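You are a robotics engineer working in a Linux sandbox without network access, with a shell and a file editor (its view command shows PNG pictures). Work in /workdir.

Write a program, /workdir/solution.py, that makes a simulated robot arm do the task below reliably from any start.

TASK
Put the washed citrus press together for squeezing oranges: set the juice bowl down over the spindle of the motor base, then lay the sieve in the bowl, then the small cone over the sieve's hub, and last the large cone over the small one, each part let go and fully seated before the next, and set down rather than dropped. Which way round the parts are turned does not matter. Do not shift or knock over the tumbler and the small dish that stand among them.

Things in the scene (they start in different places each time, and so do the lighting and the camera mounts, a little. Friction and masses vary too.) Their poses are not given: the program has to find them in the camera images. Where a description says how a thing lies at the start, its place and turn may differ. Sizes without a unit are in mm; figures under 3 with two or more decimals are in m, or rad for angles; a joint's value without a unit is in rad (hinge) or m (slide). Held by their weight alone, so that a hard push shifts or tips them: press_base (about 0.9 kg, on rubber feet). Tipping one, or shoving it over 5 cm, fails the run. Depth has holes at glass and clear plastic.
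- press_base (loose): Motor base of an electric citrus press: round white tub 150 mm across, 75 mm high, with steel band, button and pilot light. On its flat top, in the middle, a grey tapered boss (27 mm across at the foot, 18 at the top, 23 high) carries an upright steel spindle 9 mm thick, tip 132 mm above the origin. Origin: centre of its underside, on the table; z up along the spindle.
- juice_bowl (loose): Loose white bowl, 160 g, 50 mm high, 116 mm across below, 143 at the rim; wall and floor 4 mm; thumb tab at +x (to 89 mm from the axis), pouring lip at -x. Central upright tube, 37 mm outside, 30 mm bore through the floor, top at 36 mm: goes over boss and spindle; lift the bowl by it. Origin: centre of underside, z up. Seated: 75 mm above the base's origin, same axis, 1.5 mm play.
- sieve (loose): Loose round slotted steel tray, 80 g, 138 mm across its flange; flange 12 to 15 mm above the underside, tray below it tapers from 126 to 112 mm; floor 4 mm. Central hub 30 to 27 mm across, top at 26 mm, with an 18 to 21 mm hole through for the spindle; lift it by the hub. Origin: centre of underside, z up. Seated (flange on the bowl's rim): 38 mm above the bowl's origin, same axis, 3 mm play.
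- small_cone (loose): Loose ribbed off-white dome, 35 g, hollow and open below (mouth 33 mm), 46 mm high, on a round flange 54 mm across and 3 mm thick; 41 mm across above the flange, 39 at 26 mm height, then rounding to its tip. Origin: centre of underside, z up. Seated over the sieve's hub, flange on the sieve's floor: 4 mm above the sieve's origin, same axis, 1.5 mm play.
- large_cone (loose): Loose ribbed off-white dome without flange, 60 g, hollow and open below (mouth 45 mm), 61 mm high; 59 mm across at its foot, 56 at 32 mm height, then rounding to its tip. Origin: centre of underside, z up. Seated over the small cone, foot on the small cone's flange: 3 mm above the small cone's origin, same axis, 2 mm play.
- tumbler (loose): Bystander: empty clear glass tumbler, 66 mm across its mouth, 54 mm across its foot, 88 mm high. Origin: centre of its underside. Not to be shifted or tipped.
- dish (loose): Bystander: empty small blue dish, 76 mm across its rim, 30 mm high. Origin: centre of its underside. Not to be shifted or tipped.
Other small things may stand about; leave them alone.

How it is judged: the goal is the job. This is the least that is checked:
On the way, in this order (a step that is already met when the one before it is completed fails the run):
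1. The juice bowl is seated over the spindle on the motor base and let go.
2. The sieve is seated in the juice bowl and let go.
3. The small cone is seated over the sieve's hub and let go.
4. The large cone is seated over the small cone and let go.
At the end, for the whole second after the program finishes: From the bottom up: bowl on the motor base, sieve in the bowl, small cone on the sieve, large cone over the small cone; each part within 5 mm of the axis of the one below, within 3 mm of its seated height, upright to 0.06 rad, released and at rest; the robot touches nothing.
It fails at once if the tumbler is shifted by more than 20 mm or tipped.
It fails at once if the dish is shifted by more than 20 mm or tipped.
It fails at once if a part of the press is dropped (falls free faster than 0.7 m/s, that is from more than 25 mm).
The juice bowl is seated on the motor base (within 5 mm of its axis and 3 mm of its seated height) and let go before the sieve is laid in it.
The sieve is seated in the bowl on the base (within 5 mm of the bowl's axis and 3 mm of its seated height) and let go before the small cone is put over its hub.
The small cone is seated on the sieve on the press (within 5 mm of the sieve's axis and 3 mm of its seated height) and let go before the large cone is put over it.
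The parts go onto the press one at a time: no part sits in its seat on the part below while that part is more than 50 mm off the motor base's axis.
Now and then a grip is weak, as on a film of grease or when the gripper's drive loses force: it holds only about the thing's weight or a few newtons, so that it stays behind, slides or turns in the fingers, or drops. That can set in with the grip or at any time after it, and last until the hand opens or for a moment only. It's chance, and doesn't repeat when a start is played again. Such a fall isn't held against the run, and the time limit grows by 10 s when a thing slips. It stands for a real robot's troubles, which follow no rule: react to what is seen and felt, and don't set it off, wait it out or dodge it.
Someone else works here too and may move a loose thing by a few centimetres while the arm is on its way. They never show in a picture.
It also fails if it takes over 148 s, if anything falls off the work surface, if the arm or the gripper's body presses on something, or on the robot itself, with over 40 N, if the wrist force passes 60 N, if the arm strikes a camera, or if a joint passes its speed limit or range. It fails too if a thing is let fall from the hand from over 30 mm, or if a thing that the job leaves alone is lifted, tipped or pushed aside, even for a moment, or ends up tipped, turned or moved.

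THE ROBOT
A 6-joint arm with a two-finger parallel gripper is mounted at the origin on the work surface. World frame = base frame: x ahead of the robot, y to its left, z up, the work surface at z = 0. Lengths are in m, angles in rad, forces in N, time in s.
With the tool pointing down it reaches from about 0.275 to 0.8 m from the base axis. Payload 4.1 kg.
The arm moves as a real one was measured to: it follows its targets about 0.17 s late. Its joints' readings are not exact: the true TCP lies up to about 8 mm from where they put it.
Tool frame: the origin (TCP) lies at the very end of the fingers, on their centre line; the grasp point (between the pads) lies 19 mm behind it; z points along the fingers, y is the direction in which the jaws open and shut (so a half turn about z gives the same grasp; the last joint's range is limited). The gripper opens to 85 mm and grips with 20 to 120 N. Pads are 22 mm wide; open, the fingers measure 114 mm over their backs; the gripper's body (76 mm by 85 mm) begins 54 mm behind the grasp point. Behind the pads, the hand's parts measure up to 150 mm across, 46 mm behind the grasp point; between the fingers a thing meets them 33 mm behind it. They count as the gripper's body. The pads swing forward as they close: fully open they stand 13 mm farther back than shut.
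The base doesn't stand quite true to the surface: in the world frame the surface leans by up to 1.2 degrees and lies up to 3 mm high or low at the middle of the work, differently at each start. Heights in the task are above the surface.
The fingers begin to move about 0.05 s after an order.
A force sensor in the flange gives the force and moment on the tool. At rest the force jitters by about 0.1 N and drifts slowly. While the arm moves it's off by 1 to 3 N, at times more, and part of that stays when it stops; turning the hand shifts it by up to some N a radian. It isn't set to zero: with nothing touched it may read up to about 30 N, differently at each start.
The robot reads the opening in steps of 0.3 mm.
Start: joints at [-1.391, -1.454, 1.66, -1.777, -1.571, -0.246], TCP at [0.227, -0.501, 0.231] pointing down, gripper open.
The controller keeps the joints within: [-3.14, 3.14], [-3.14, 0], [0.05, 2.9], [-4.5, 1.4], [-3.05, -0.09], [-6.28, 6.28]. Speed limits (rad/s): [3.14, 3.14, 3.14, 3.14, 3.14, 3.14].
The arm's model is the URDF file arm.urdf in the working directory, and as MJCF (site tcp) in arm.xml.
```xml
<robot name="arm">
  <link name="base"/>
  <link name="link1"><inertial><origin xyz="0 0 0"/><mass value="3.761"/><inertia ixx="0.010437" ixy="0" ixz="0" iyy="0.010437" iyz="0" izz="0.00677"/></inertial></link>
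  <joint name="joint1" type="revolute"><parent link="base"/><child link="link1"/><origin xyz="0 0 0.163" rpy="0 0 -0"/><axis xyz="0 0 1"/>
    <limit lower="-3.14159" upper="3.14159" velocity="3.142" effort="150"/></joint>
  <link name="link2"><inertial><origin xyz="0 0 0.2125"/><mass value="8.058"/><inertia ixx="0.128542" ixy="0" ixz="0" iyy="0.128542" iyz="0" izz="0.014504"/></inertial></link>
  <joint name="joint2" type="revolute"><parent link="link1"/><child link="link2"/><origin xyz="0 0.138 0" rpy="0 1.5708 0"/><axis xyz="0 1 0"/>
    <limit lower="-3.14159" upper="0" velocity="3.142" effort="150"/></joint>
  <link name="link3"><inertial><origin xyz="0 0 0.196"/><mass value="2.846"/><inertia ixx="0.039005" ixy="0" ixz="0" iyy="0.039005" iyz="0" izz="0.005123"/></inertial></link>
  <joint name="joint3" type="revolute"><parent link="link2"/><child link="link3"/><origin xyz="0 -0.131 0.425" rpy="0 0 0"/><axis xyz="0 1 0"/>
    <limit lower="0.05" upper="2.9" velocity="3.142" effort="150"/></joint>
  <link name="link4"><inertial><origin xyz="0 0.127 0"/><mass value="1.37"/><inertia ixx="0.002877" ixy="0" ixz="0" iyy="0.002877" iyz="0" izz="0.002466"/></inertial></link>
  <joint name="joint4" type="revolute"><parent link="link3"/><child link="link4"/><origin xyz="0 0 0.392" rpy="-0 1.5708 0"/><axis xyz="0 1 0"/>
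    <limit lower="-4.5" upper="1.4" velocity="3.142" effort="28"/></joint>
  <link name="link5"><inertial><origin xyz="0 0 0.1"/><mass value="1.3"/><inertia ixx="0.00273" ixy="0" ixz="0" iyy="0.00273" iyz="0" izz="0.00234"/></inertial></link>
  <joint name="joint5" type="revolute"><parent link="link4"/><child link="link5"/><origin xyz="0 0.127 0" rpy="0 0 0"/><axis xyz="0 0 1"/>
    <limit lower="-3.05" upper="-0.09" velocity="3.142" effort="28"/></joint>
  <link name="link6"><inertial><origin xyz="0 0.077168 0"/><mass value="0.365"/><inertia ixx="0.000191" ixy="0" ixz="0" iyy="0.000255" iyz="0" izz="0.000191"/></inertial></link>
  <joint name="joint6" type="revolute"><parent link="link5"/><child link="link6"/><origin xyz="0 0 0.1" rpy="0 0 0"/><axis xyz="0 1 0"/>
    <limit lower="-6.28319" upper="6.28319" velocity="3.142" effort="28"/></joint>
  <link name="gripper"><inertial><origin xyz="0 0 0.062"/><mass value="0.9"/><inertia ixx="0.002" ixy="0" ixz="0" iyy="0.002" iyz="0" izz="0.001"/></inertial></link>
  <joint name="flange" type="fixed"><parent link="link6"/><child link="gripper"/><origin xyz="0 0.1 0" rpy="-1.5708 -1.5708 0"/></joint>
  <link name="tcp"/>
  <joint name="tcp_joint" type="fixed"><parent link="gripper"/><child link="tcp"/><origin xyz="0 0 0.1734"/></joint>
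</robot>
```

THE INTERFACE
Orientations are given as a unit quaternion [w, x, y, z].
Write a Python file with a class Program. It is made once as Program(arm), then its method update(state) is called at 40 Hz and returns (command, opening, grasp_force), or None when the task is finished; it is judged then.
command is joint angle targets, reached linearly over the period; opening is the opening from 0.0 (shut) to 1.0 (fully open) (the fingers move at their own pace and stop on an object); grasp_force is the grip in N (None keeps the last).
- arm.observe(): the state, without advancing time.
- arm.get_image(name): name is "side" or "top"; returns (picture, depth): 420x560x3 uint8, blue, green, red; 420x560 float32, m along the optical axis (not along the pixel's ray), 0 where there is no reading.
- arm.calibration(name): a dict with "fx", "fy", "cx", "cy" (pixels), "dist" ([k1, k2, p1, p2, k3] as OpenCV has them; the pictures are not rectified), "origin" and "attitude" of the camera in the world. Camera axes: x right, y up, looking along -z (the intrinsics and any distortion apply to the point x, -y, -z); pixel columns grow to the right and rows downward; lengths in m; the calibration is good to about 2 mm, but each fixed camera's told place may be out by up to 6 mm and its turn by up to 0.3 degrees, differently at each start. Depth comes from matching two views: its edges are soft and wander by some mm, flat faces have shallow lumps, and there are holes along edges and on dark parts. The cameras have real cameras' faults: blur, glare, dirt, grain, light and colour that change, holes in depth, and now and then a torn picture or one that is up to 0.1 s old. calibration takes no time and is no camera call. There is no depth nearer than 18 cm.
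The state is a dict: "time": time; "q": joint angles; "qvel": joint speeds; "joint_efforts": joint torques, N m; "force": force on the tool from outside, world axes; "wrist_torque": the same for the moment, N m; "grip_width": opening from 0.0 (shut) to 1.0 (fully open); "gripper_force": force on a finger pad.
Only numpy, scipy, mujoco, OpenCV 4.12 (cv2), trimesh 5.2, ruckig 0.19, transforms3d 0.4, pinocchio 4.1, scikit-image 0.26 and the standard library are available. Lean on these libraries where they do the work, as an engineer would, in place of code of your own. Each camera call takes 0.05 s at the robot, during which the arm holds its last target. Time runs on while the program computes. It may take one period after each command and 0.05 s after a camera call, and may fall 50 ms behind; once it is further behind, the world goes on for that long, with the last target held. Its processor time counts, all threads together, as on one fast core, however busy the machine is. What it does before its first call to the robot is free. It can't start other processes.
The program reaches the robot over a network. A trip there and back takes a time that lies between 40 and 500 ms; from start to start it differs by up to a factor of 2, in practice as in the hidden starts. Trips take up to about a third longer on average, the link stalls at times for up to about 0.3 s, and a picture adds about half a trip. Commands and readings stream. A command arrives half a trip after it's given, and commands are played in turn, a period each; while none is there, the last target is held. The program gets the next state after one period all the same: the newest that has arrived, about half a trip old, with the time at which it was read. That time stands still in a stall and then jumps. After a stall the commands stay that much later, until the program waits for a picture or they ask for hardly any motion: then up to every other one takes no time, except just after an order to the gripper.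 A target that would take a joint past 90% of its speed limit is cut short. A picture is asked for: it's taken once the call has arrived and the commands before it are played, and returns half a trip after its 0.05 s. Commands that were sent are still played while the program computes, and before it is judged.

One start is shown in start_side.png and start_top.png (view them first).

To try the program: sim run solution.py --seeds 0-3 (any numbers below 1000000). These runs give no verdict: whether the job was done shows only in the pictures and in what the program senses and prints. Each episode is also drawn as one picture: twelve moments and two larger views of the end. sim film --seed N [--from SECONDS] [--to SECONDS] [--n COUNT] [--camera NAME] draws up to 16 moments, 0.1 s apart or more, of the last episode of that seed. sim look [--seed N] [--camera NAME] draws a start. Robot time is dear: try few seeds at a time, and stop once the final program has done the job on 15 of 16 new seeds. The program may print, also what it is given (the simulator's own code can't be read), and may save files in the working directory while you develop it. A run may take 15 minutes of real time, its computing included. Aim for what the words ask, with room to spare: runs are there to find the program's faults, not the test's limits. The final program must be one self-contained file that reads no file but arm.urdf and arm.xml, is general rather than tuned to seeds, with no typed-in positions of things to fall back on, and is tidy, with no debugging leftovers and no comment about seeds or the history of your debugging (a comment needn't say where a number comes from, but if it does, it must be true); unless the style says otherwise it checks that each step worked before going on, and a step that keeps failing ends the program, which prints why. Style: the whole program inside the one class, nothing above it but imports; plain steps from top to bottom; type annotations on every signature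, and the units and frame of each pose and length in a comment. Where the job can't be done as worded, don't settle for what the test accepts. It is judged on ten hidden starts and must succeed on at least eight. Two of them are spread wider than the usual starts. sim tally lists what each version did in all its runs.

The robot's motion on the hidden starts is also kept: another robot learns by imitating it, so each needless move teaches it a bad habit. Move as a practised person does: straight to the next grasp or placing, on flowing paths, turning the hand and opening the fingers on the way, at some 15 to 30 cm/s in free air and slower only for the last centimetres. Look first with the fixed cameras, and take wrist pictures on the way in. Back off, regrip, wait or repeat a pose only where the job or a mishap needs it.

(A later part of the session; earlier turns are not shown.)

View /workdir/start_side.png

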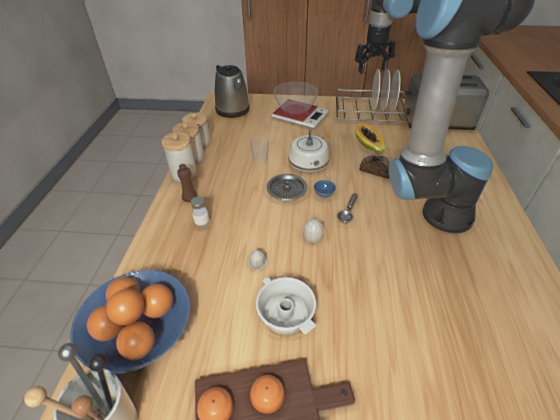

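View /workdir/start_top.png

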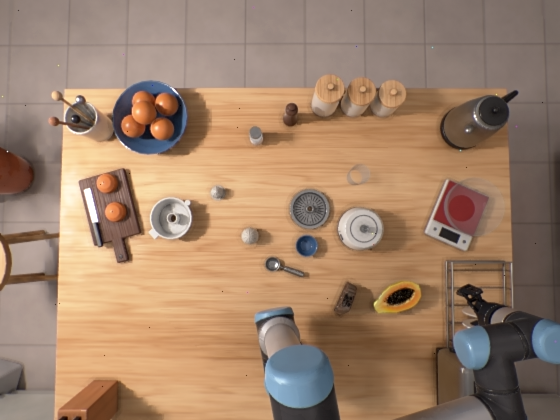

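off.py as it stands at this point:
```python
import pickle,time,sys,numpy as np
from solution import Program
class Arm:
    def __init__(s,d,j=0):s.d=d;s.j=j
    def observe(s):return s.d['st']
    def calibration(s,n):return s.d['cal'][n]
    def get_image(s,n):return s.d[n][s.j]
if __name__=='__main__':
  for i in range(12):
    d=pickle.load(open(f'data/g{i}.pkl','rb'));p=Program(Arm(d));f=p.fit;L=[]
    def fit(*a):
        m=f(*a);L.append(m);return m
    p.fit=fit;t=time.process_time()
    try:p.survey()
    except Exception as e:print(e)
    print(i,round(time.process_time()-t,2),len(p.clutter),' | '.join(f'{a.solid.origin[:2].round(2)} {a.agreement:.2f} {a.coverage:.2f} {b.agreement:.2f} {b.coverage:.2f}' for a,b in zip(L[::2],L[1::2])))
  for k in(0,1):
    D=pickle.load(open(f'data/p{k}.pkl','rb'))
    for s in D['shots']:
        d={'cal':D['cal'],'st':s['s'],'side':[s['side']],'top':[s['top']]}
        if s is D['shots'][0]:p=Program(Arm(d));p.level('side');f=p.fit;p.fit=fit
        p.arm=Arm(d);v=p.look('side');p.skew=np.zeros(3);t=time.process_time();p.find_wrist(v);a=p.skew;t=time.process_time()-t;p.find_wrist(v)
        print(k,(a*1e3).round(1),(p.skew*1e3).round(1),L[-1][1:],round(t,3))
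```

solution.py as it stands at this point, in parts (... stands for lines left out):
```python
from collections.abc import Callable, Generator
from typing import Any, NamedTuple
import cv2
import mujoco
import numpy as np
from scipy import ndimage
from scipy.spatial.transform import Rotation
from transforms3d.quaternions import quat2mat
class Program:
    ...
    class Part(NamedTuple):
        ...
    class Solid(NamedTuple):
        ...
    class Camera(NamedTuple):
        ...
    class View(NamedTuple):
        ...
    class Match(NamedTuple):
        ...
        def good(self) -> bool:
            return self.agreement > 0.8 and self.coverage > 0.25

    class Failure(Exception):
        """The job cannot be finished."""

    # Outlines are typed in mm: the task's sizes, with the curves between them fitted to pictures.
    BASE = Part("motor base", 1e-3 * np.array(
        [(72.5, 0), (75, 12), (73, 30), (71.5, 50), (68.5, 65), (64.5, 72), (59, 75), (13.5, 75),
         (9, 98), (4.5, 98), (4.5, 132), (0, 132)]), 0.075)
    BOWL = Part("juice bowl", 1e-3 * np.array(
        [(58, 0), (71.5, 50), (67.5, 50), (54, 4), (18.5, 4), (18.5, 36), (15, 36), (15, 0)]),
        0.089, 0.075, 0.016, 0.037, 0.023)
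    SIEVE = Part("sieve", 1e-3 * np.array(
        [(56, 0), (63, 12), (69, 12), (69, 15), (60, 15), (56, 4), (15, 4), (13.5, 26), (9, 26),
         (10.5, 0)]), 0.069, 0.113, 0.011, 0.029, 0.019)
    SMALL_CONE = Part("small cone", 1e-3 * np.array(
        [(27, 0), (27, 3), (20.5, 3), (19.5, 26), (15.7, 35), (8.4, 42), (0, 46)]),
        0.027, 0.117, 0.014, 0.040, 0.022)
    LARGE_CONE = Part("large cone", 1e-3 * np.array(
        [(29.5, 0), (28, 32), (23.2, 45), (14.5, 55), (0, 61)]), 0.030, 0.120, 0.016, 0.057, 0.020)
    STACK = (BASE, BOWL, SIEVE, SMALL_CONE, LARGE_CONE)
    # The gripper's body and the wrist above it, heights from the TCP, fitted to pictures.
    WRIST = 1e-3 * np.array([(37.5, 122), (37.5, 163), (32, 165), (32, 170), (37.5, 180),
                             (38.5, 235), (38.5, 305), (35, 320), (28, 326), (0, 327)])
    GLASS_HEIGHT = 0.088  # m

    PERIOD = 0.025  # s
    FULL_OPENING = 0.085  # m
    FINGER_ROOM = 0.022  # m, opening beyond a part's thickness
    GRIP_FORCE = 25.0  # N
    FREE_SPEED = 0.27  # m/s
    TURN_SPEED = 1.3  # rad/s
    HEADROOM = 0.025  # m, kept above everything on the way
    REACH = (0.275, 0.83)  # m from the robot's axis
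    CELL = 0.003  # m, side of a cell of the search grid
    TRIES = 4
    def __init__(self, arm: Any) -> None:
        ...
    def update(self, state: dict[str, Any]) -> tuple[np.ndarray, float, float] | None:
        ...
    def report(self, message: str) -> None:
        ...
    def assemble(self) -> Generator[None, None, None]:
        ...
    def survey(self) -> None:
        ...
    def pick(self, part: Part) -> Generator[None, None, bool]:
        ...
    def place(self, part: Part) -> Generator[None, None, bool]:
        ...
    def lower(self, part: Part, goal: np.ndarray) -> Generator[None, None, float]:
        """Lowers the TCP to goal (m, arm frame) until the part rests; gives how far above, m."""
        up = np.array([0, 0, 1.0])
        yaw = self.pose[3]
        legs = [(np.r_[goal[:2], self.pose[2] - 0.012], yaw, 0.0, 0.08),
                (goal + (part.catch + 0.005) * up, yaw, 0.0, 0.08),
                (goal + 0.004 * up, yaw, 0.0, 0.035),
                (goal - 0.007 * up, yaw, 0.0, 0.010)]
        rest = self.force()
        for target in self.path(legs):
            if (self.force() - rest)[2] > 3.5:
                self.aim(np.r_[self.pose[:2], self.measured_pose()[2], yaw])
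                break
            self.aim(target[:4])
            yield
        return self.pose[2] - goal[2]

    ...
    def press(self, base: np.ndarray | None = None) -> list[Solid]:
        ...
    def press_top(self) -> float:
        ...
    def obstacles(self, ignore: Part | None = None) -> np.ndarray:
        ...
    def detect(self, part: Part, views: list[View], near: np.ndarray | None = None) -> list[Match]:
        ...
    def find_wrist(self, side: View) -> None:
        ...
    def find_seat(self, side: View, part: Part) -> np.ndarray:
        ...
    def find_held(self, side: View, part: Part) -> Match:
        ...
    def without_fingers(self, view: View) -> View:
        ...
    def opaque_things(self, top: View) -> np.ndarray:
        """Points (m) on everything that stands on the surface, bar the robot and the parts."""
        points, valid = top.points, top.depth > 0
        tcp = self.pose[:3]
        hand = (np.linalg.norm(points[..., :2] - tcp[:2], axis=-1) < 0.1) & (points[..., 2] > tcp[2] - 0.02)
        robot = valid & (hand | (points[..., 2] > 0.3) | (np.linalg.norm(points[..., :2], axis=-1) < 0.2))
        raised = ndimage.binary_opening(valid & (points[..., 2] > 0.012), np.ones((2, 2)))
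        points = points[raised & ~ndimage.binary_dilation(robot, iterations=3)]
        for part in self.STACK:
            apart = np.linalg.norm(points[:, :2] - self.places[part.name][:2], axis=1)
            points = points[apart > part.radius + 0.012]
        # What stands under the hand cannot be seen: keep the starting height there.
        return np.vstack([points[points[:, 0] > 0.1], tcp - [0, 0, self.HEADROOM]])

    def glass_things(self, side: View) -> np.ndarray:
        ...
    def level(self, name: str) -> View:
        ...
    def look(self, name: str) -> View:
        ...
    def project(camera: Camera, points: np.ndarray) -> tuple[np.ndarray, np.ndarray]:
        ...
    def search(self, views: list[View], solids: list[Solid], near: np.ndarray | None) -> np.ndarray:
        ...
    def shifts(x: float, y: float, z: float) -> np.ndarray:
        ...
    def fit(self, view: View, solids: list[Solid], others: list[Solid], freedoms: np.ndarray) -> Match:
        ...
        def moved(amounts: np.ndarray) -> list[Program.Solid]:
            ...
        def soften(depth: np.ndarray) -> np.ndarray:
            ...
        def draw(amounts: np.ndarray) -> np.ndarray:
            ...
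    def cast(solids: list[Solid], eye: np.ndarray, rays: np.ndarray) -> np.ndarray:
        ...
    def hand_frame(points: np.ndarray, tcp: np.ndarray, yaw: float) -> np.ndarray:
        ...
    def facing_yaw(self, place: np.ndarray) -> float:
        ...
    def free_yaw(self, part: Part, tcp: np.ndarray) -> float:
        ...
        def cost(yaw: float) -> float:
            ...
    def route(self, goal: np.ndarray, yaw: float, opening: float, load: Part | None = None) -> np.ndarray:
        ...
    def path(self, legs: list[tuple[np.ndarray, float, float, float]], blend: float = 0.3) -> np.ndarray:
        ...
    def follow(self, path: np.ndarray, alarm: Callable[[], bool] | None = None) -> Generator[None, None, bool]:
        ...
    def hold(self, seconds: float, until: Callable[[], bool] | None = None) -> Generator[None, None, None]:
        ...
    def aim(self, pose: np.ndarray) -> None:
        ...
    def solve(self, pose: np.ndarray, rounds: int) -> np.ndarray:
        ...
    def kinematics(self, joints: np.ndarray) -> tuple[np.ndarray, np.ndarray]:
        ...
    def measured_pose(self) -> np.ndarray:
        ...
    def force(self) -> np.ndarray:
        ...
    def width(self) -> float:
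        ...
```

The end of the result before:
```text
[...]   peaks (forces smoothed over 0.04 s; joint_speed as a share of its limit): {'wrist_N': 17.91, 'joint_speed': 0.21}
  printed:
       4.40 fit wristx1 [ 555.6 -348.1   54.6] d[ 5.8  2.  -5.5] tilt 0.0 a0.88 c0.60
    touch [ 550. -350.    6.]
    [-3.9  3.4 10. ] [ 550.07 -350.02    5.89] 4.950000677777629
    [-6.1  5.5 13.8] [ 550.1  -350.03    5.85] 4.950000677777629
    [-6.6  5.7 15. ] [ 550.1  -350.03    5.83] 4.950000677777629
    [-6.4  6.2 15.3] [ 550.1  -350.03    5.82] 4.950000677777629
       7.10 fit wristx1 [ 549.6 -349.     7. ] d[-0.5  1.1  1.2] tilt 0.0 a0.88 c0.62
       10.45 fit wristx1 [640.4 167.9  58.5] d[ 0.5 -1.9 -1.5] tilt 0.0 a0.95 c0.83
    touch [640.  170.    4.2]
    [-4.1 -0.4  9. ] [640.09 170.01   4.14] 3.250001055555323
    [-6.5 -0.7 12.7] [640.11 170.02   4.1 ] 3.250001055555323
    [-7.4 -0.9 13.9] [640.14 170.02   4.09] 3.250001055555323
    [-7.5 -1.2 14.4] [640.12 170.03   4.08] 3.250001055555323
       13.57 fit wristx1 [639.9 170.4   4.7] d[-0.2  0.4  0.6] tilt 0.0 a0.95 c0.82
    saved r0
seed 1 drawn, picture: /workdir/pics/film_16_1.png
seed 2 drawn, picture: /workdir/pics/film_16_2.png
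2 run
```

```bash
cd /workdir; cat > wp.py <<'E'
from off import *
import cv2
from scipy.optimize import least_squares
S=[]
for f in('r0','r1'):
    D=pickle.load(open(f'data/{f}.pkl','rb'));sh=D['shots']
    p=Program(Arm({'cal':D['cal'],'st':sh[0][2],'side':[sh[0][1]]}));p.level('side')
    for i,(n,im,st) in enumerate(sh[2:]):
        p.arm=Arm({'st':st,'side':[im]});v=p.look('side');p.skew*=0;p.find_wrist(v);t=p.measured_pose()[:3]+p.skew
        S.append((v,t-[0,0,.0045],i%2))
for k in(0,1):
    D=pickle.load(open(f'data/p{k}.pkl','rb'))
    for s in D['shots']:
        d={'cal':D['cal'],'st':s['s'],'side':[s['side']]}
        if s is D['shots'][0]:p=Program(Arm(d));p.level('side');continue
        p.arm=Arm(d);v=p.look('side');p.skew=np.zeros(3);p.find_wrist(v);S.append((v,p.measured_pose()[:3]+p.skew-[0,0,.0045],0))
f=lambda a:1e-3*np.array([(a[0],a[1]),(a[0],a[2]),(a[3],a[2]+1),(a[3],a[4]),(a[5],a[6]),(a[7],240),(a[8],308),(a[9],324),(a[10],a[11]-1),(0,a[11])])
a=np.array([37.5,128,168,32,175,37.5,185,38.5,38.5,35,28,331.5]);P=np.array([s[1] for s in S])*1e3
for i,s in enumerate(S):
    if s[2]:P[i,2]=0
n=len(a)
for it in range(10):
    H=np.eye(n+3*len(S))*.3;g=np.zeros(len(H))
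    for j,(v,_,touch) in enumerate(S):
        uv=p.project(v.camera,P[j]*1e-3+np.array([[x,y,z] for x in(-.05,.05) for y in(-.05,.05) for z in(.11,.34)]))[0];lo=np.maximum(uv.min(0),0).astype(int);hi=uv.max(0).astype(int);sl=np.s_[lo[1]:hi[1],lo[0]:hi[0]]
        rays=cv2.resize(v.camera.rays[sl],None,fx=2,fy=2)
        rd=lambda a,q:cv2.resize(cv2.GaussianBlur(np.minimum(3,p.cast([p.Solid(f(a),q*1e-3)],v.camera.origin,rays)),(0,0),1.5),None,fx=.5,fy=.5,interpolation=cv2.INTER_AREA)
        t=rd(a,P[j]);st=np.hypot(*np.gradient(t));m=(v.depth[sl]>0)&(st<.02)&(t<2);r=(v.depth[sl]-t)[m];J=np.zeros((len(r),len(H)))
        for q in range(n):e=np.eye(n)[q];J[:,q]=(rd(a+e,P[j])-rd(a-e,P[j]))[m]/2
        for q in range(3):e=np.eye(3)[q];J[:,n+3*j+q]=(rd(a,P[j]+e)-rd(a,P[j]-e))[m]/2
        va=.003**2+(st[m]/3)**2;W=1/va/(1+r*r/va/4)**2;H+=J.T@(J*W[:,None]);g+=J.T@(W*r)
        if touch:H[n+3*j+2,n+3*j+2]+=300;g[n+3*j+2]-=300*P[j,2]
    s=np.linalg.solve(H,g);a+=s[:n];P+=s[n:].reshape(-1,3)
print((f(a)*1e3).round(1).tolist());print((P-np.array([s[1] for s in S])*1e3).round(1),[P[j,2] for j,s in enumerate(S) if s[2]])
E
OMP_NUM_THREADS=1 python3 wp.py
```

```text
[[36.9, 126.0], [36.9, 173.5], [28.6, 174.5], [28.6, 183.0], [36.5, 181.9], [37.6, 240.0], [38.9, 308.0], [35.6, 324.0], [30.9, 329.7], [0.0, 330.7]]
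[[-0.3  0.5 -0.3]
 [-0.1  0.6 -2.5]
 [-0.1  0.5  0.1]
 [-0.1  0.5 -0.2]
 [-0.   0.5 -0.1]
 [-0.1  0.4  1.2]
 [ 0.2  0.5  0.1]
 [ 0.2  0.4  0.6]
 [ 0.6  0.4 -0.3]
 [-0.   0.5  0.3]
 [ 0.1  0.5 -0. ]
 [-0.1  0.5  0.2]
 [ 0.   0.4 -0.1]
 [-0.1  0.6 -0. ]
 [ 0.3  0.5  0.2]
 [ 0.2  0.4  0.2]] [np.float64(0.0416359061297861), np.float64(0.06116367049232918), np.float64(-0.04613261084261332), np.float64(-0.07757286239000401)]
```

```bash
cd /workdir; python3 - <<'E'
s=open('solution.py').read()
old=s[s.index("    WRIST = "):s.index("    GLASS_HEIGHT =")]
s=s.replace(old,'''    WRIST = 1e-3 * np.array([(37, 126), (37, 173.5), (29, 174.5), (29, 181), (36.5, 182),
                             (37.6, 240), (39, 308), (35.6, 324), (31, 329.7), (0, 330.7)])
''')
s=s.replace("GRIP_FORCE = 25.0","GRIP_FORCE = 20.0")
s=s.replace('''        # What stands under the hand''','''        points = points[np.argsort(-points[:, 2])]
        points = points[np.unique(np.round(points[:, :2] / 0.007) @ [1000, 1], return_index=True)[1]]
        # What stands under the hand''')
s=s.replace("(goal - 0.007 * up, yaw, 0.0, 0.010)","(goal - 0.004 * up, yaw, 0.0, 0.006)")
s=s.replace("(goal + 0.004 * up, yaw, 0.0, 0.035)","(goal + 0.003 * up, yaw, 0.0, 0.035)")
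open('solution.py','w').write(s)
E
cat solution.py wrap.txt > dev.py; sim run dev.py --seeds 0
cat > lg.py <<'E'
import pickle,sys,numpy as np
D=pickle.load(open(f'data/r{sys.argv[1]}.pkl','rb'));a,b=float(sys.argv[2]),float(sys.argv[3]);k=int(sys.argv[4]) if len(sys.argv)>4 else 2
np.set_printoptions(suppress=True,linewidth=200)
L=[l for l in D['log'] if a<=l[0]['time']<=b];f0=L[0][0]['force'];t0=L[0][0]['wrist_torque']
for s,p,m,o,sk in L[::k]:print(f"{s['time']:.2f} cmd {((p[:3]+sk)*1e3).round(1)} z {(m[2]+sk[2])*1e3:.1f} F{(s['force']-f0).round(1)} T{(s['wrist_torque']-t0).round(2)} o{o*1e3:.0f} w{s['grip_width']*85:.1f} g{s['gripper_force']:.1f}")
E
```

```text
seed 0: ran (42.03 s, 2.1 s of it while the program computed)
  peaks (forces smoothed over 0.04 s; joint_speed as a share of its limit): {'wrist_N': 12.6, 'joint_speed': 0.32}
  printed:
       6.09 fit wristx1 [410.6 434.3  71.9] d[-0.5 -2.1 -8.1] tilt 0.0 a1.00 c0.90
       6.09 fit juice bowlx1 [411.1 436.3   0. ] d[-0.6 -0.9  0. ] tilt 0.0 a0.93 c0.67
       11.03 fit wristx1 [ 449.  -205.4  171.1] d[-1.3  4.8 -1.8] tilt 0.0 a0.88 c0.67
       11.03 fit motor basex1 [ 450.2 -210.1    0. ] d[-0.1  0.4  0. ] tilt 0.0 a0.98 c0.83
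       11.03 fit juice bowlx1 [ 447.7 -204.9  154.8] d[-1.3  0.6 -0.3] tilt 0.0 a0.94 c0.57
       13.93 fit juice bowlx1 [ 450.2 -210.7   75.8] d[ 0.  -0.6  0.8] tilt 0.0 a0.87 c0.59
     13.93 s  juice bowl seated
       16.27 fit wristx1 [627.1  -5.   55.5] d[-1.7 -2.9 -0.7] tilt 0.0 a0.91 c0.75
       16.27 fit sievex1 [627.9  -1.8   0. ] d[-1.   0.1  0. ] tilt 0.0 a0.98 c0.95
       19.76 fit wristx1 [ 453.1 -207.1  168.3] d[2.7 2.7 0.4] tilt 0.0 a0.89 c0.68
       19.76 fit motor basex2 [ 450.1 -210.7    0. ] d[-0.1 -0.5  0. ] tilt 0.0 a0.95 c0.68
       19.76 fit sievex1 [ 451.3 -209.9  157. ] d[-1.8 -2.7 -0.3] tilt 0.0 a0.97 c0.67
       22.24 fit sievex1 [ 448.5 -211.4  113. ] d[-1.6 -0.8 -0. ] tilt 0.0 a0.91 c0.74
     22.24 s  sieve seated
       24.25 fit wristx1 [ 627.3 -199.4   74.4] d[-3.3 -0.8 -1.8] tilt 0.0 a0.90 c0.69
       24.25 fit small conex1 [ 630.4 -198.1    0. ] d[-0.3  0.5  0. ] tilt 0.0 a0.98 c0.92
       27.90 fit wristx1 [ 455.9 -210.4  179.8] d[4.9 0.3 1.7] tilt 0.0 a0.88 c0.68
       27.90 fit motor basex3 [ 451.2 -210.9    0. ] d[ 1.1 -0.3  0. ] tilt 0.0 a0.96 c0.80
       27.90 fit sievex1 [ 450.  -211.5  113. ] d[-1.2 -0.6  0. ] tilt 0.0 a0.95 c0.79
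       27.90 fit small conex1 [ 455.  -212.   164.4] d[-0.9 -1.7 -1.4] tilt 0.0 a0.99 c0.64
       29.45 fit small conex1 [ 448.8 -210.5  115.7] d[-1.1  1.  -1.3] tilt 0.0 a1.00 c0.93
     29.45 s  small cone seated
       32.31 fit wristx1 [414.1 221.4  93.5] d[-1.3 -3.1  2.4] tilt 0.0 a0.99 c0.86
       32.31 fit large conex1 [414.5 224.3   0. ] d[-1.4 -1.   0. ] tilt 0.0 a0.99 c0.96
       36.57 fit wristx1 [ 450.9 -206.8  200.8] d[-0.3  3.8 -3.2] tilt 0.0 a0.88 c0.67
       36.57 fit motor basex4 [ 449.4 -210.8    0. ] d[1.2 0.1 0. ] tilt 0.0 a0.97 c0.84
       36.57 fit small conex1 [ 447.6 -211.1  117. ] d[-1.8 -0.3  0. ] tilt 0.0 a1.00 c0.94
       36.57 fit large conex1 [ 447.5 -206.3  183.9] d[-3.3  0.5 -0.9] tilt 0.0 a0.99 c0.67
       39.48 fit large conex1 [ 448.5 -212.2  119.4] d[ 0.9 -1.1 -0.6] tilt 0.0 a1.00 c0.86
     39.48 s  large cone seated
     40.61 s  the press is together
    saved r2
seed 0 drawn, picture: /workdir/pics/film_17_0.png
1 run
```

View /workdir/pics/film_17_0.png

```bash
cd /workdir; python3 lg.py 2 6.8 8.4 3; echo; python3 lg.py 2 11 14.2 3; echo; python3 lg.py 2 19.7 22.4 3; echo;python3 lg.py 2 27.9 29.6 2; echo; python3 lg.py 2 36.5 39.6 3
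```

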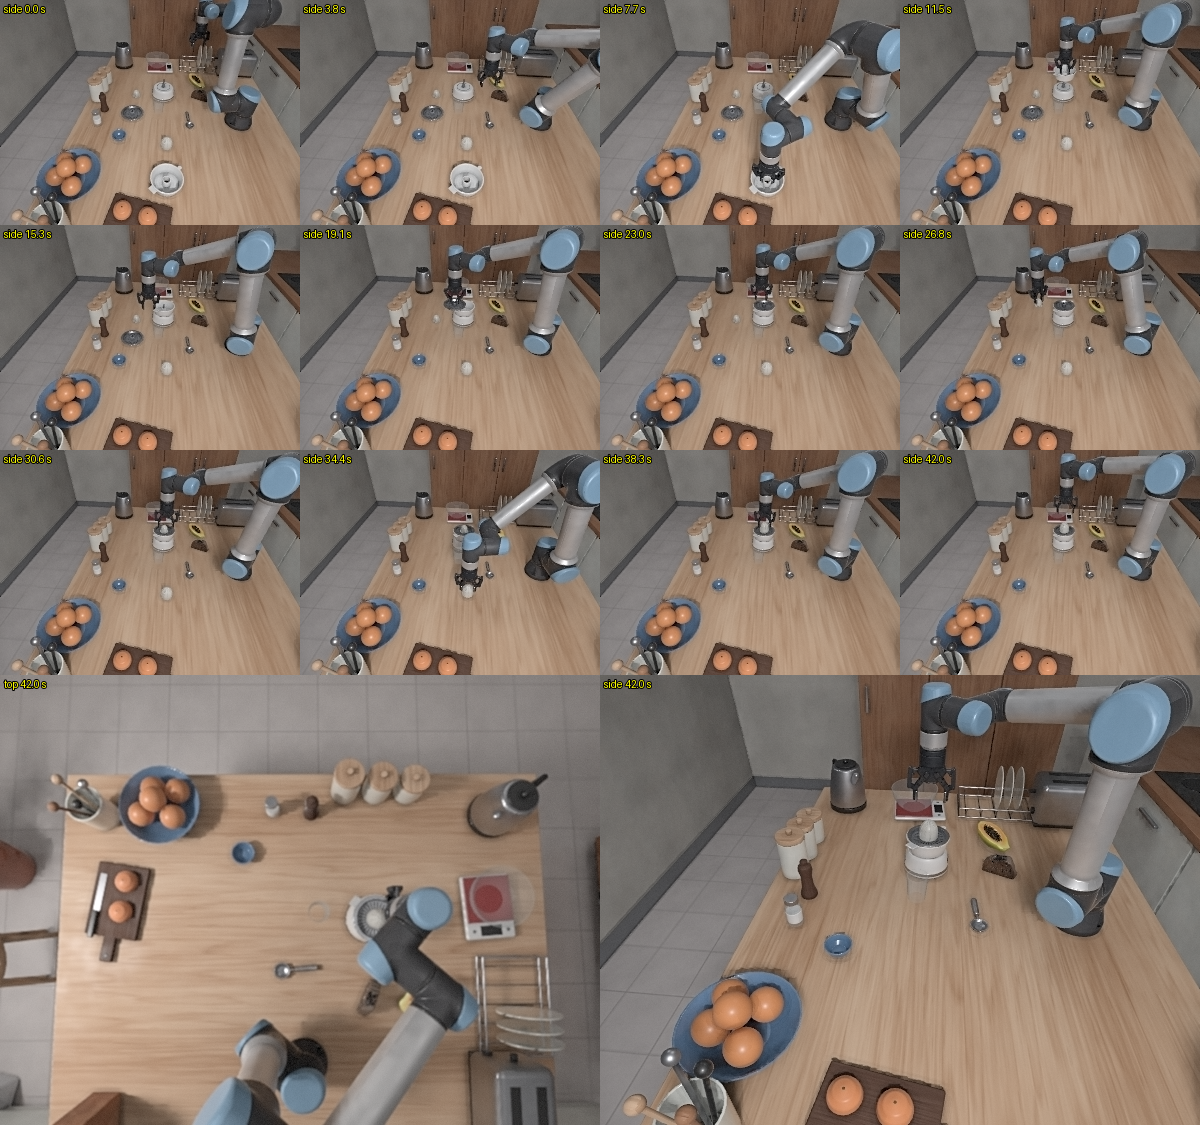

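```text
6.80 cmd [411.1 436.3  19.6] z 47.0 F[0. 0. 0.] T[0. 0. 0.] o59 w59.0 g0.0
6.88 cmd [411.1 436.3  16.9] z 38.7 F[1.  0.2 1.2] T[ 0.01 -0.01 -0.01] o59 w59.0 g0.0
6.95 cmd [411.1 436.3  16.1] z 31.4 F[0.1 0.3 0.6] T[-0.02  0.   -0.  ] o59 w59.0 g0.0
7.03 cmd [411.1 436.3  16. ] z 25.5 F[ 0.7 -0.3 -0.2] T[-0.02 -0.   -0.01] o59 w59.0 g0.0
7.10 cmd [411.1 436.3  16. ] z 21.1 F[0.6 0.9 0.5] T[-0.01  0.   -0.  ] o59 w59.0 g0.0
7.17 cmd [411.1 436.3  16. ] z 18.3 F[0.2 0.9 0.2] T[-0.01 -0.01 -0.  ] o0 w59.0 g0.0
7.25 cmd [411.1 436.3  16. ] z 16.9 F[ 0.6  0.6 -0.5] T[ 0.   -0.02 -0.  ] o0 w59.0 g0.0
7.33 cmd [411.1 436.3  16. ] z 16.4 F[1.2 0.5 0. ] T[-0.01 -0.02 -0.01] o0 w56.5 g0.0
7.40 cmd [411.1 436.3  16. ] z 16.1 F[0.8 0.2 0.2] T[-0.01 -0.01 -0.01] o0 w45.9 g0.0
7.47 cmd [411.1 436.3  16. ] z 16.1 F[-0.6 -0.5  7.6] T[-0.27  0.28  0.09] o0 w35.7 g19.6
7.55 cmd [411.1 436.3  16.6] z 16.3 F[0.5 0.1 3.4] T[-0.08  0.06  0.01] o0 w35.7 g20.0
7.62 cmd [411.1 436.3  19.5] z 16.3 F[0.4 0.1 3. ] T[-0.09  0.08  0.01] o0 w35.7 g20.0
7.70 cmd [411.1 436.3  26.2] z 16.3 F[0.5 0.  3. ] T[-0.06  0.04  0.01] o0 w35.7 g20.0
7.78 cmd [411.1 436.2  36.8] z 16.4 F[ 1.1  0.5 -1. ] T[-0.   -0.08  0.  ] o0 w35.5 g20.1
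7.85 cmd [411.2 434.8  49.3] z 17.4 F[ 1.2  0.4 -1.8] T[-0.01 -0.02 -0.01] o0 w35.5 g20.1
7.92 cmd [411.5 429.4  61.3] z 21.0 F[ 0.5  1.4 -1.6] T[-0.01 -0.02 -0.  ] o0 w35.5 g20.1
8.00 cmd [412.2 418.4  71.7] z 27.8 F[-0.3  0.2 -2.2] T[ 0.02 -0.01 -0.01] o0 w35.5 g20.1
8.07 cmd [413.1 402.7  80.9] z 37.5 F[ 0.7  2.2 -2.3] T[ 0.07 -0.01 -0.01] o0 w35.5 g20.1
8.15 cmd [414.2 384.6  89.1] z 48.7 F[-0.8  0.5 -1.7] T[ 0.12 -0.   -0.01] o0 w35.5 g20.1
8.22 cmd [415.4 365.9  96.5] z 59.8 F[-0.2  2.3 -0.2] T[ 0.16  0.01 -0.01] o0 w35.5 g20.1
8.30 cmd [416.5 346.7 102.5] z 70.2 F[ 1.4  0.9 -1.1] T[ 0.14  0.01 -0.01] o0 w35.5 g20.1
8.38 cmd [417.7 327.2 107.2] z 79.5 F[-0.3 -0.4 -1.3] T[ 0.08  0.01 -0.01] o0 w35.5 g20.1

11.20 cmd [ 449.1 -205.8  171.2] z 171.1 F[0. 0. 0.] T[0. 0. 0.] o0 w35.5 g20.1
11.28 cmd [ 449.3 -206.3  169.9] z 171.1 F[-0.4 -0.  -0.1] T[-0. -0. -0.] o0 w35.5 g20.1
11.35 cmd [ 450.  -207.8  166.5] z 171.1 F[-0.1 -0.  -0.1] T[ 0. -0.  0.] o0 w35.5 g20.1
11.43 cmd [ 450.9 -209.7  161.2] z 171.1 F[-0.  -0.2 -0.1] T[0. 0. 0.] o0 w35.5 g20.1
11.50 cmd [ 451.4 -210.8  155.5] z 170.6 F[-0.3  0.1 -0.5] T[0.02 0.01 0.  ] o0 w35.5 g20.1
11.57 cmd [ 451.5 -211.   149.6] z 168.9 F[-0.   0.   0.9] T[ 0.02  0.   -0.  ] o0 w35.5 g20.1
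11.65 cmd [ 451.6 -211.   143.6] z 165.5 F[ 0.2 -0.3  1.8] T[-0.01 -0.01 -0.  ] o0 w35.5 g20.1
11.72 cmd [ 451.6 -211.   137.6] z 160.8 F[ 0.4 -1.1  1.7] T[-0.02 -0.03  0.  ] o0 w35.5 g20.1
11.80 cmd [ 451.6 -211.   131.6] z 155.5 F[ 0.1 -0.3  0.9] T[-0.02 -0.03  0.  ] o0 w35.5 g20.1
11.88 cmd [ 451.6 -211.   125.7] z 149.8 F[-0.6 -1.2  0.2] T[-0.01 -0.02 -0.  ] o0 w35.5 g20.1
11.95 cmd [ 451.6 -211.   120.6] z 143.9 F[ 1.6 -1.   0.1] T[-0.01 -0.02  0.  ] o0 w35.5 g20.1
12.03 cmd [ 451.6 -211.   117. ] z 137.9 F[-0.  -1.3 -0.1] T[-0.03 -0.01 -0.01] o0 w35.5 g20.1
12.10 cmd [ 451.6 -211.   114.3] z 132.0 F[-0.  -0.4  0. ] T[-0.01 -0.02  0.  ] o0 w35.5 g20.1
12.18 cmd [ 451.6 -211.   111.6] z 126.4 F[ 0.2 -0.5 -0.4] T[-0.01  0.   -0.  ] o0 w35.5 g20.1
12.25 cmd [ 451.6 -211.   109. ] z 121.7 F[-0.   0.7  0.5] T[-0. -0.  0.] o0 w35.5 g20.1
12.32 cmd [ 451.6 -211.   106.4] z 117.9 F[-0.3  0.4  0.5] T[ 0. -0.  0.] o0 w35.5 g20.1
12.40 cmd [ 451.6 -211.   103.8] z 114.7 F[-0.9 -0.   0.1] T[-0.01 -0.   -0.01] o0 w35.5 g20.1
12.47 cmd [ 451.6 -211.   101.1] z 111.9 F[-0.4  0.1  1.2] T[-0.02 -0.03  0.  ] o0 w35.5 g20.1
12.55 cmd [ 451.6 -211.    98.5] z 109.2 F[0.1 0.3 1.1] T[-0.01 -0.02  0.  ] o0 w35.5 g20.1
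12.62 cmd [ 451.6 -211.    96.1] z 106.5 F[-0.1 -0.2  0.6] T[-0.01 -0.01  0.  ] o0 w35.5 g20.1
12.70 cmd [ 451.6 -211.    94.6] z 103.9 F[-0.  -0.8  0.5] T[-0.   -0.01 -0.  ] o0 w35.5 g20.1
12.78 cmd [ 451.6 -211.    93.8] z 101.3 F[0.1 0.2 0.2] T[ 0.   -0.02  0.01] o0 w35.5 g20.1
12.85 cmd [ 451.6 -211.    93.4] z 98.7 F[-0.3 -0.3  0.7] T[-0.01 -0.01  0.  ] o0 w35.5 g20.1
12.93 cmd [ 451.6 -211.    92.9] z 96.6 F[ 0.1 -0.9  0.3] T[-0.02 -0.02 -0.  ] o0 w35.5 g20.1
13.00 cmd [ 451.6 -211.    92.5] z 95.1 F[ 0.3 -0.9  0.5] T[-0.01 -0.02 -0.  ] o0 w35.5 g20.1
13.07 cmd [ 451.6 -211.    92. ] z 94.1 F[ 0.6 -0.4  0.4] T[-0.02 -0.02  0.  ] o0 w35.5 g20.1
13.15 cmd [ 451.6 -211.    91.6] z 93.4 F[ 0.5 -0.6  0.6] T[-0.01 -0.02 -0.  ] o0 w35.5 g20.1
13.22 cmd [ 451.6 -211.    91.1] z 92.9 F[-0.1 -0.7  0.7] T[-0.02 -0.01  0.  ] o0 w35.5 g20.1
13.30 cmd [ 451.6 -211.    90.7] z 92.4 F[ 0.1 -0.9  0.1] T[-0.03 -0.01  0.  ] o0 w35.5 g20.1
13.38 cmd [ 451.6 -211.    90.2] z 92.0 F[-0.  -0.3  0.9] T[-0.01 -0.    0.01] o0 w35.5 g20.2
13.45 cmd [ 451.6 -211.    89.8] z 91.5 F[-1.1  0.4  3.6] T[0.08 0.08 0.  ] o0 w35.5 g20.4
13.53 cmd [ 451.6 -211.    91.5] z 91.3 F[-1.6  0.7  7.4] T[ 0.19  0.18 -0.  ] o59 w35.5 g20.8
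13.60 cmd [ 451.6 -211.    91.5] z 91.2 F[-2.9  1.4 12.9] T[0.43 0.51 0.01] o59 w35.5 g21.3
13.68 cmd [ 451.6 -211.    91.5] z 91.0 F[-0.3 -0.2  1.6] T[0.   0.03 0.01] o59 w37.9 g0.0
13.98 cmd [ 451.6 -211.    91.7] z 91.4 F[-0.1 -0.3  2.1] T[-0.01 -0.01 -0.  ] o59 w59.0 g0.0
14.06 cmd [ 451.6 -211.    93.6] z 91.4 F[-0.2 -0.2  2. ] T[ 0.    0.01 -0.  ] o59 w59.0 g0.0
14.13 cmd [ 451.6 -211.    99. ] z 91.4 F[-0.  -0.2  1.8] T[-0.01 -0.   -0.  ] o59 w59.0 g0.0

19.93 cmd [ 452.9 -207.4  168.3] z 168.3 F[0. 0. 0.] T[0. 0. 0.] o0 w26.4 g19.7
20.00 cmd [ 452.8 -207.5  166.9] z 168.3 F[-0.   0.1 -0. ] T[-0.    0.01  0.01] o0 w26.4 g19.7
20.07 cmd [ 452.4 -207.7  163.1] z 168.3 F[-0.1  0.1  0. ] T[0. 0. 0.] o0 w26.4 g19.7
20.15 cmd [ 452.  -208.   157.5] z 168.3 F[ 0.2 -0.2  0.3] T[0.01 0.   0.  ] o0 w26.4 g19.7
20.23 cmd [ 451.8 -208.1  151.9] z 167.6 F[-0.6  0.   0.1] T[-0.    0.   -0.01] o0 w26.4 g19.7
20.30 cmd [ 451.7 -208.2  147.5] z 165.4 F[-0.2  0.1  0.5] T[-0.    0.01 -0.01] o0 w26.4 g19.7
20.38 cmd [ 451.7 -208.2  144.5] z 161.6 F[ 0.2 -0.8  0.1] T[-0.03  0.01 -0.01] o0 w26.4 g19.7
20.45 cmd [ 451.7 -208.2  141.8] z 156.8 F[-0.6  0.2 -0.4] T[-0.01  0.01 -0.01] o0 w26.4 g19.7
20.52 cmd [ 451.7 -208.2  139.2] z 152.0 F[-0.4 -1.1 -0.2] T[-0.03 -0.   -0.  ] o0 w26.4 g19.7
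20.60 cmd [ 451.7 -208.2  136.6] z 148.1 F[ 0.5 -0.3 -0.3] T[-0.01  0.01 -0.  ] o0 w26.4 g19.7
20.68 cmd [ 451.7 -208.2  134. ] z 145.0 F[ 0.3 -0.2 -0.9] T[-0.02  0.01  0.  ] o0 w26.4 g19.7
20.75 cmd [ 451.7 -208.2  131.3] z 142.1 F[-0.9 -0.3 -0.4] T[-0.01  0.01 -0.  ] o0 w26.4 g19.7
20.82 cmd [ 451.7 -208.2  129. ] z 139.4 F[-0.9 -0.7  0.1] T[-0.01  0.01 -0.  ] o0 w26.4 g19.7
20.90 cmd [ 451.7 -208.2  127.4] z 136.8 F[-0.5 -0.4 -0.8] T[-0.02  0.03  0.  ] o0 w26.4 g19.7
20.98 cmd [ 451.7 -208.2  126.7] z 134.1 F[ 0.2 -0.7 -0.6] T[-0.    0.02 -0.01] o0 w26.4 g19.7
21.05 cmd [ 451.7 -208.2  126.2] z 131.6 F[-0.8 -0.4 -0.1] T[-0.02  0.01  0.  ] o0 w26.4 g19.7
21.12 cmd [ 451.7 -208.2  125.8] z 129.5 F[-0.2 -0.1 -0. ] T[-0.02  0.01 -0.  ] o0 w26.4 g19.7
21.20 cmd [ 451.7 -208.2  125.3] z 128.0 F[-0.3 -0.2  0.4] T[-0.01  0.01 -0.  ] o0 w26.4 g19.7
21.27 cmd [ 451.7 -208.2  124.9] z 127.0 F[-0.2  0.1  0.3] T[-0.01  0.01  0.  ] o0 w26.4 g19.7
21.35 cmd [ 451.7 -208.2  124.4] z 126.4 F[-0.5 -0.2  0.2] T[-0.01  0.01  0.  ] o0 w26.4 g19.7
21.43 cmd [ 451.7 -208.2  124. ] z 125.8 F[-0.   0.3  0.1] T[-0.01  0.   -0.  ] o0 w26.4 g19.7
21.50 cmd [ 451.7 -208.2  123.5] z 125.3 F[-0.4  0.1 -0.3] T[-0.    0.01 -0.  ] o0 w26.4 g19.7
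21.57 cmd [ 451.7 -208.2  123.1] z 124.9 F[-0.2  0.3 -0.3] T[-0.    0.01 -0.  ] o0 w26.4 g19.7
21.65 cmd [ 451.7 -208.2  122.6] z 124.4 F[-0.2  0.5 -0.3] T[-0.    0.01 -0.  ] o0 w26.4 g19.7
21.73 cmd [ 451.7 -208.2  122.2] z 124.0 F[-0.2  0.   0.7] T[ 0.01  0.06 -0.01] o0 w26.4 g19.7
21.80 cmd [ 451.7 -208.2  123.9] z 123.8 F[-1.1  1.   7. ] T[ 0.26  0.4  -0.  ] o51 w26.4 g20.4
21.88 cmd [ 451.7 -208.2  123.9] z 123.6 F[-2.1  1.1 11.5] T[ 0.42  0.64 -0.01] o51 w26.4 g20.8
21.95 cmd [ 451.7 -208.2  123.9] z 123.5 F[-0.2  0.1  0.9] T[ 0.    0.   -0.01] o51 w28.8 g0.0
22.27 cmd [ 451.7 -208.2  123.9] z 123.8 F[-0.4  0.1  0.7] T[-0.    0.02  0.  ] o51 w50.9 g0.0
22.34 cmd [ 451.7 -208.2  125.1] z 123.9 F[-0.1  0.1  0.4] T[-0.    0.02 -0.  ] o51 w50.9 g0.0

28.09 cmd [ 454.9 -210.4  179.6] z 179.7 F[0. 0. 0.] T[0. 0. 0.] o0 w37.3 g20.0
28.14 cmd [ 454.7 -210.3  179. ] z 179.7 F[-0.   0.1  0. ] T[-0.01  0.    0.  ] o0 w37.3 g20.0
28.19 cmd [ 454.  -210.3  177.4] z 179.7 F[-0.4 -0.2  0.4] T[-0.01 -0.    0.  ] o0 w37.3 g20.0
28.24 cmd [ 452.9 -210.1  174.8] z 179.7 F[-0.2 -0.2  0.2] T[-0.   -0.    0.01] o0 w37.3 g20.0
28.29 cmd [ 451.7 -210.   171.4] z 179.6 F[-0.1  0.2  0.4] T[-0.   -0.01 -0.  ] o0 w37.3 g20.0
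28.34 cmd [ 450.7 -209.9  167.6] z 179.5 F[-0.1  0.2  0.5] T[-0.01 -0.01 -0.  ] o0 w37.3 g20.0
28.39 cmd [ 450.1 -209.9  163.9] z 179.0 F[ 0.2 -0.1  0.6] T[-0.01 -0.03  0.  ] o0 w37.3 g20.0
28.44 cmd [ 450.  -209.8  160.7] z 177.9 F[-0.5 -0.5  0.5] T[ 0.   -0.02  0.01] o0 w37.3 g20.0
28.49 cmd [ 449.9 -209.8  158.1] z 176.2 F[ 0.2 -0.7  0.2] T[-0.01 -0.03 -0.  ] o0 w37.3 g20.0
28.54 cmd [ 449.9 -209.8  156. ] z 173.8 F[-0.  -0.8  0.4] T[-0.01 -0.01 -0.  ] o0 w37.3 g20.0
28.59 cmd [ 449.9 -209.8  154.2] z 170.8 F[-0.2 -0.3 -0.6] T[ 0.01 -0.    0.  ] o0 w37.3 g20.0
28.64 cmd [ 449.9 -209.8  152.5] z 167.6 F[-0.2 -0.1  0.1] T[ 0.   -0.01  0.01] o0 w37.3 g20.0
28.69 cmd [ 449.9 -209.8  150.7] z 164.4 F[-0.   0.1  0.3] T[0.   0.01 0.01] o0 w37.3 g20.0
28.74 cmd [ 449.9 -209.8  149. ] z 161.5 F[-1.1  0.3  0.6] T[0.   0.01 0.01] o0 w37.3 g20.0
28.79 cmd [ 449.9 -209.8  147.2] z 159.0 F[-0.5 -0.4  0.4] T[-0.    0.01  0.01] o0 w37.3 g20.0
28.84 cmd [ 449.9 -209.8  145.5] z 156.8 F[-0.7 -0.5 -0.3] T[0.01 0.02 0.01] o0 w37.3 g20.0
28.89 cmd [ 449.9 -209.8  143.7] z 154.8 F[-0.3 -0.5  0.6] T[-0.02  0.    0.01] o0 w37.3 g20.0
28.94 cmd [ 449.9 -209.8  142. ] z 152.9 F[0.3 0.1 1. ] T[-0.02 -0.01  0.  ] o0 w37.3 g20.0
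28.99 cmd [ 449.9 -209.8  152. ] z 151.2 F[ 1.2 -0.3  1.9] T[ 0.01 -0.14  0.  ] o62 w37.3 g20.2
29.04 cmd [ 449.9 -209.8  152. ] z 149.3 F[0.1 0.  0.2] T[ 0.01 -0.04  0.  ] o62 w37.3 g20.2
29.09 cmd [ 449.9 -209.8  152. ] z 147.5 F[ 0.6 -0.4  0.5] T[ 0.   -0.06  0.  ] o62 w37.3 g20.2
29.14 cmd [ 449.9 -209.8  152. ] z 145.8 F[ 0.9 -0.7 -0.7] T[-0.02 -0.08 -0.01] o62 w37.3 g20.2
29.19 cmd [ 449.9 -209.8  152. ] z 146.3 F[-0.4 -1.   0.3] T[-0.01  0.01 -0.  ] o62 w43.2 g0.0
29.48 cmd [ 449.9 -209.8  152. ] z 151.7 F[ 0.1 -0.1  0.1] T[-0. -0.  0.] o62 w61.9 g0.0
29.52 cmd [ 449.9 -209.8  152.6] z 151.8 F[-0.1  0.  -0.1] T[-0.01 -0.    0.  ] o62 w61.9 g0.0
29.57 cmd [ 449.9 -209.8  154.1] z 151.9 F[-0.3 -0.2  0.1] T[0.   0.01 0.01] o62 w61.9 g0.0

36.77 cmd [ 450.9 -207.1  200.7] z 200.8 F[0. 0. 0.] T[0. 0. 0.] o0 w56.0 g21.4
36.85 cmd [ 450.9 -207.6  199.5] z 200.8 F[-0.1 -0.1  0.2] T[ 0.01 -0.01  0.  ] o0 w56.0 g21.4
36.92 cmd [ 450.9 -209.   195.9] z 200.8 F[-0.  -0.1  0. ] T[ 0.   -0.01  0.  ] o0 w56.0 g21.4
37.00 cmd [ 451.  -210.8  190.6] z 200.7 F[ 0.3 -0.   0.4] T[ 0.01 -0.   -0.  ] o0 w56.0 g21.4
37.08 cmd [ 451.  -211.7  184.7] z 200.2 F[ 0.  -0.4  0.6] T[ 0.02 -0.01  0.01] o0 w56.0 g21.4
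37.15 cmd [ 451.  -211.9  178.8] z 198.5 F[-0.3 -0.4  1.1] T[ 0.01 -0.01 -0.  ] o0 w56.0 g21.4
37.23 cmd [ 451.  -211.9  172.8] z 195.0 F[ 0.5 -1.5  0.9] T[-0.02 -0.01 -0.01] o0 w56.0 g21.4
37.30 cmd [ 451.  -211.9  167. ] z 190.2 F[ 0.4 -1.1 -0.1] T[-0.02 -0.01 -0.  ] o0 w56.0 g21.4
37.38 cmd [ 451.  -211.9  162.2] z 184.8 F[ 1.2 -0.6  1.1] T[-0.03 -0.03 -0.  ] o0 w56.0 g21.4
37.45 cmd [ 451.  -211.9  158.9] z 179.1 F[ 0.4 -0.9 -0.2] T[-0.02 -0.03 -0.  ] o0 w56.0 g21.4
37.52 cmd [ 451.  -211.9  156.2] z 173.2 F[-0.  -1.5 -0.6] T[-0.01 -0.02 -0.01] o0 w56.0 g21.4
37.60 cmd [ 451.  -211.9  153.6] z 167.8 F[-0.  -0.6 -1. ] T[-0.02 -0.01 -0.  ] o0 w56.0 g21.4
37.67 cmd [ 451.  -211.9  150.9] z 163.3 F[-0.1 -1.2  0.4] T[-0.02 -0.01 -0.01] o0 w56.0 g21.4
37.75 cmd [ 451.  -211.9  148.3] z 159.7 F[ 0.4 -1.   0.4] T[-0.01 -0.02 -0.  ] o0 w56.0 g21.4
37.83 cmd [ 451.  -211.9  145.7] z 156.6 F[ 0.1 -0.   0. ] T[ 0.   -0.02 -0.  ] o0 w56.0 g21.4
37.90 cmd [ 451.  -211.9  143.1] z 153.8 F[-0.4 -1.1  1.5] T[-0.01 -0.01 -0.01] o0 w56.0 g21.4
37.98 cmd [ 451.  -211.9  141. ] z 151.2 F[ 0.8 -0.7  0.2] T[ 0.   -0.02  0.  ] o0 w56.0 g21.4
38.05 cmd [ 451.  -211.9  139.7] z 148.5 F[-0.2 -0.6  0. ] T[-0.   -0.02  0.  ] o0 w56.0 g21.4
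38.12 cmd [ 451.  -211.9  139.1] z 145.9 F[ 0.  -1.4  0.9] T[-0.03 -0.02 -0.01] o0 w56.0 g21.4
38.20 cmd [ 451.  -211.9  138.7] z 143.5 F[ 0.5 -1.   1.1] T[-0.02 -0.03 -0.  ] o0 w56.0 g21.4
38.27 cmd [ 451.  -211.9  138.2] z 141.5 F[ 0.6 -0.4 -0.5] T[-0.01 -0.04 -0.  ] o0 w56.0 g21.4
38.35 cmd [ 451.  -211.9  137.8] z 140.2 F[ 0.8 -0.5  0.5] T[-0.   -0.03 -0.  ] o0 w56.0 g21.4
38.42 cmd [ 451.  -211.9  137.3] z 139.4 F[ 0.6 -0.7  0.8] T[-0.01 -0.04 -0.  ] o0 w56.0 g21.4
38.50 cmd [ 451.  -211.9  136.9] z 138.8 F[ 0.6 -0.6  0.4] T[-0.01 -0.03  0.  ] o0 w56.0 g21.4
38.58 cmd [ 451.  -211.9  136.4] z 138.3 F[ 0.6 -0.5  0.4] T[-0.   -0.03 -0.  ] o0 w56.0 g21.4
38.65 cmd [ 451.  -211.9  136. ] z 137.8 F[ 0.4 -0.3 -0.2] T[-0.   -0.02  0.  ] o0 w56.0 g21.4
38.73 cmd [ 451.  -211.9  135.5] z 137.3 F[ 0.6 -0.2  0.1] T[ 0.   -0.03 -0.  ] o0 w56.0 g21.4
38.80 cmd [ 451.  -211.9  135.1] z 136.9 F[ 0.7 -0.4  0.2] T[-0.01 -0.02  0.  ] o0 w56.0 g21.4
38.88 cmd [ 451.  -211.9  134.6] z 136.4 F[ 0.3 -0.4  0.2] T[-0.01 -0.02  0.  ] o0 w56.0 g21.4
38.95 cmd [ 451.  -211.9  134.2] z 136.0 F[ 0.8 -0.   0.4] T[ 0.01 -0.02  0.01] o0 w56.0 g21.4
39.02 cmd [ 451.  -211.9  135.6] z 135.6 F[-0.   0.2  4.4] T[0.12 0.23 0.  ] o79 w56.0 g21.7
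39.10 cmd [ 451.  -211.9  135.6] z 135.5 F[-1.   0.8  8.5] T[0.23 0.39 0.01] o79 w56.0 g22.0
39.17 cmd [ 451.  -211.9  135.6] z 135.3 F[-1.6  1.2 11.9] T[0.32 0.57 0.01] o79 w56.0 g22.4
39.25 cmd [ 451.  -211.9  135.7] z 135.6 F[-0.3  0.2  0.5] T[0.02 0.02 0.01] o79 w61.9 g0.0
39.56 cmd [ 451.  -211.9  137.1] z 135.6 F[ 0.3 -0.3  0.6] T[ 0.01 -0.02 -0.  ] o79 w79.0 g0.0
```

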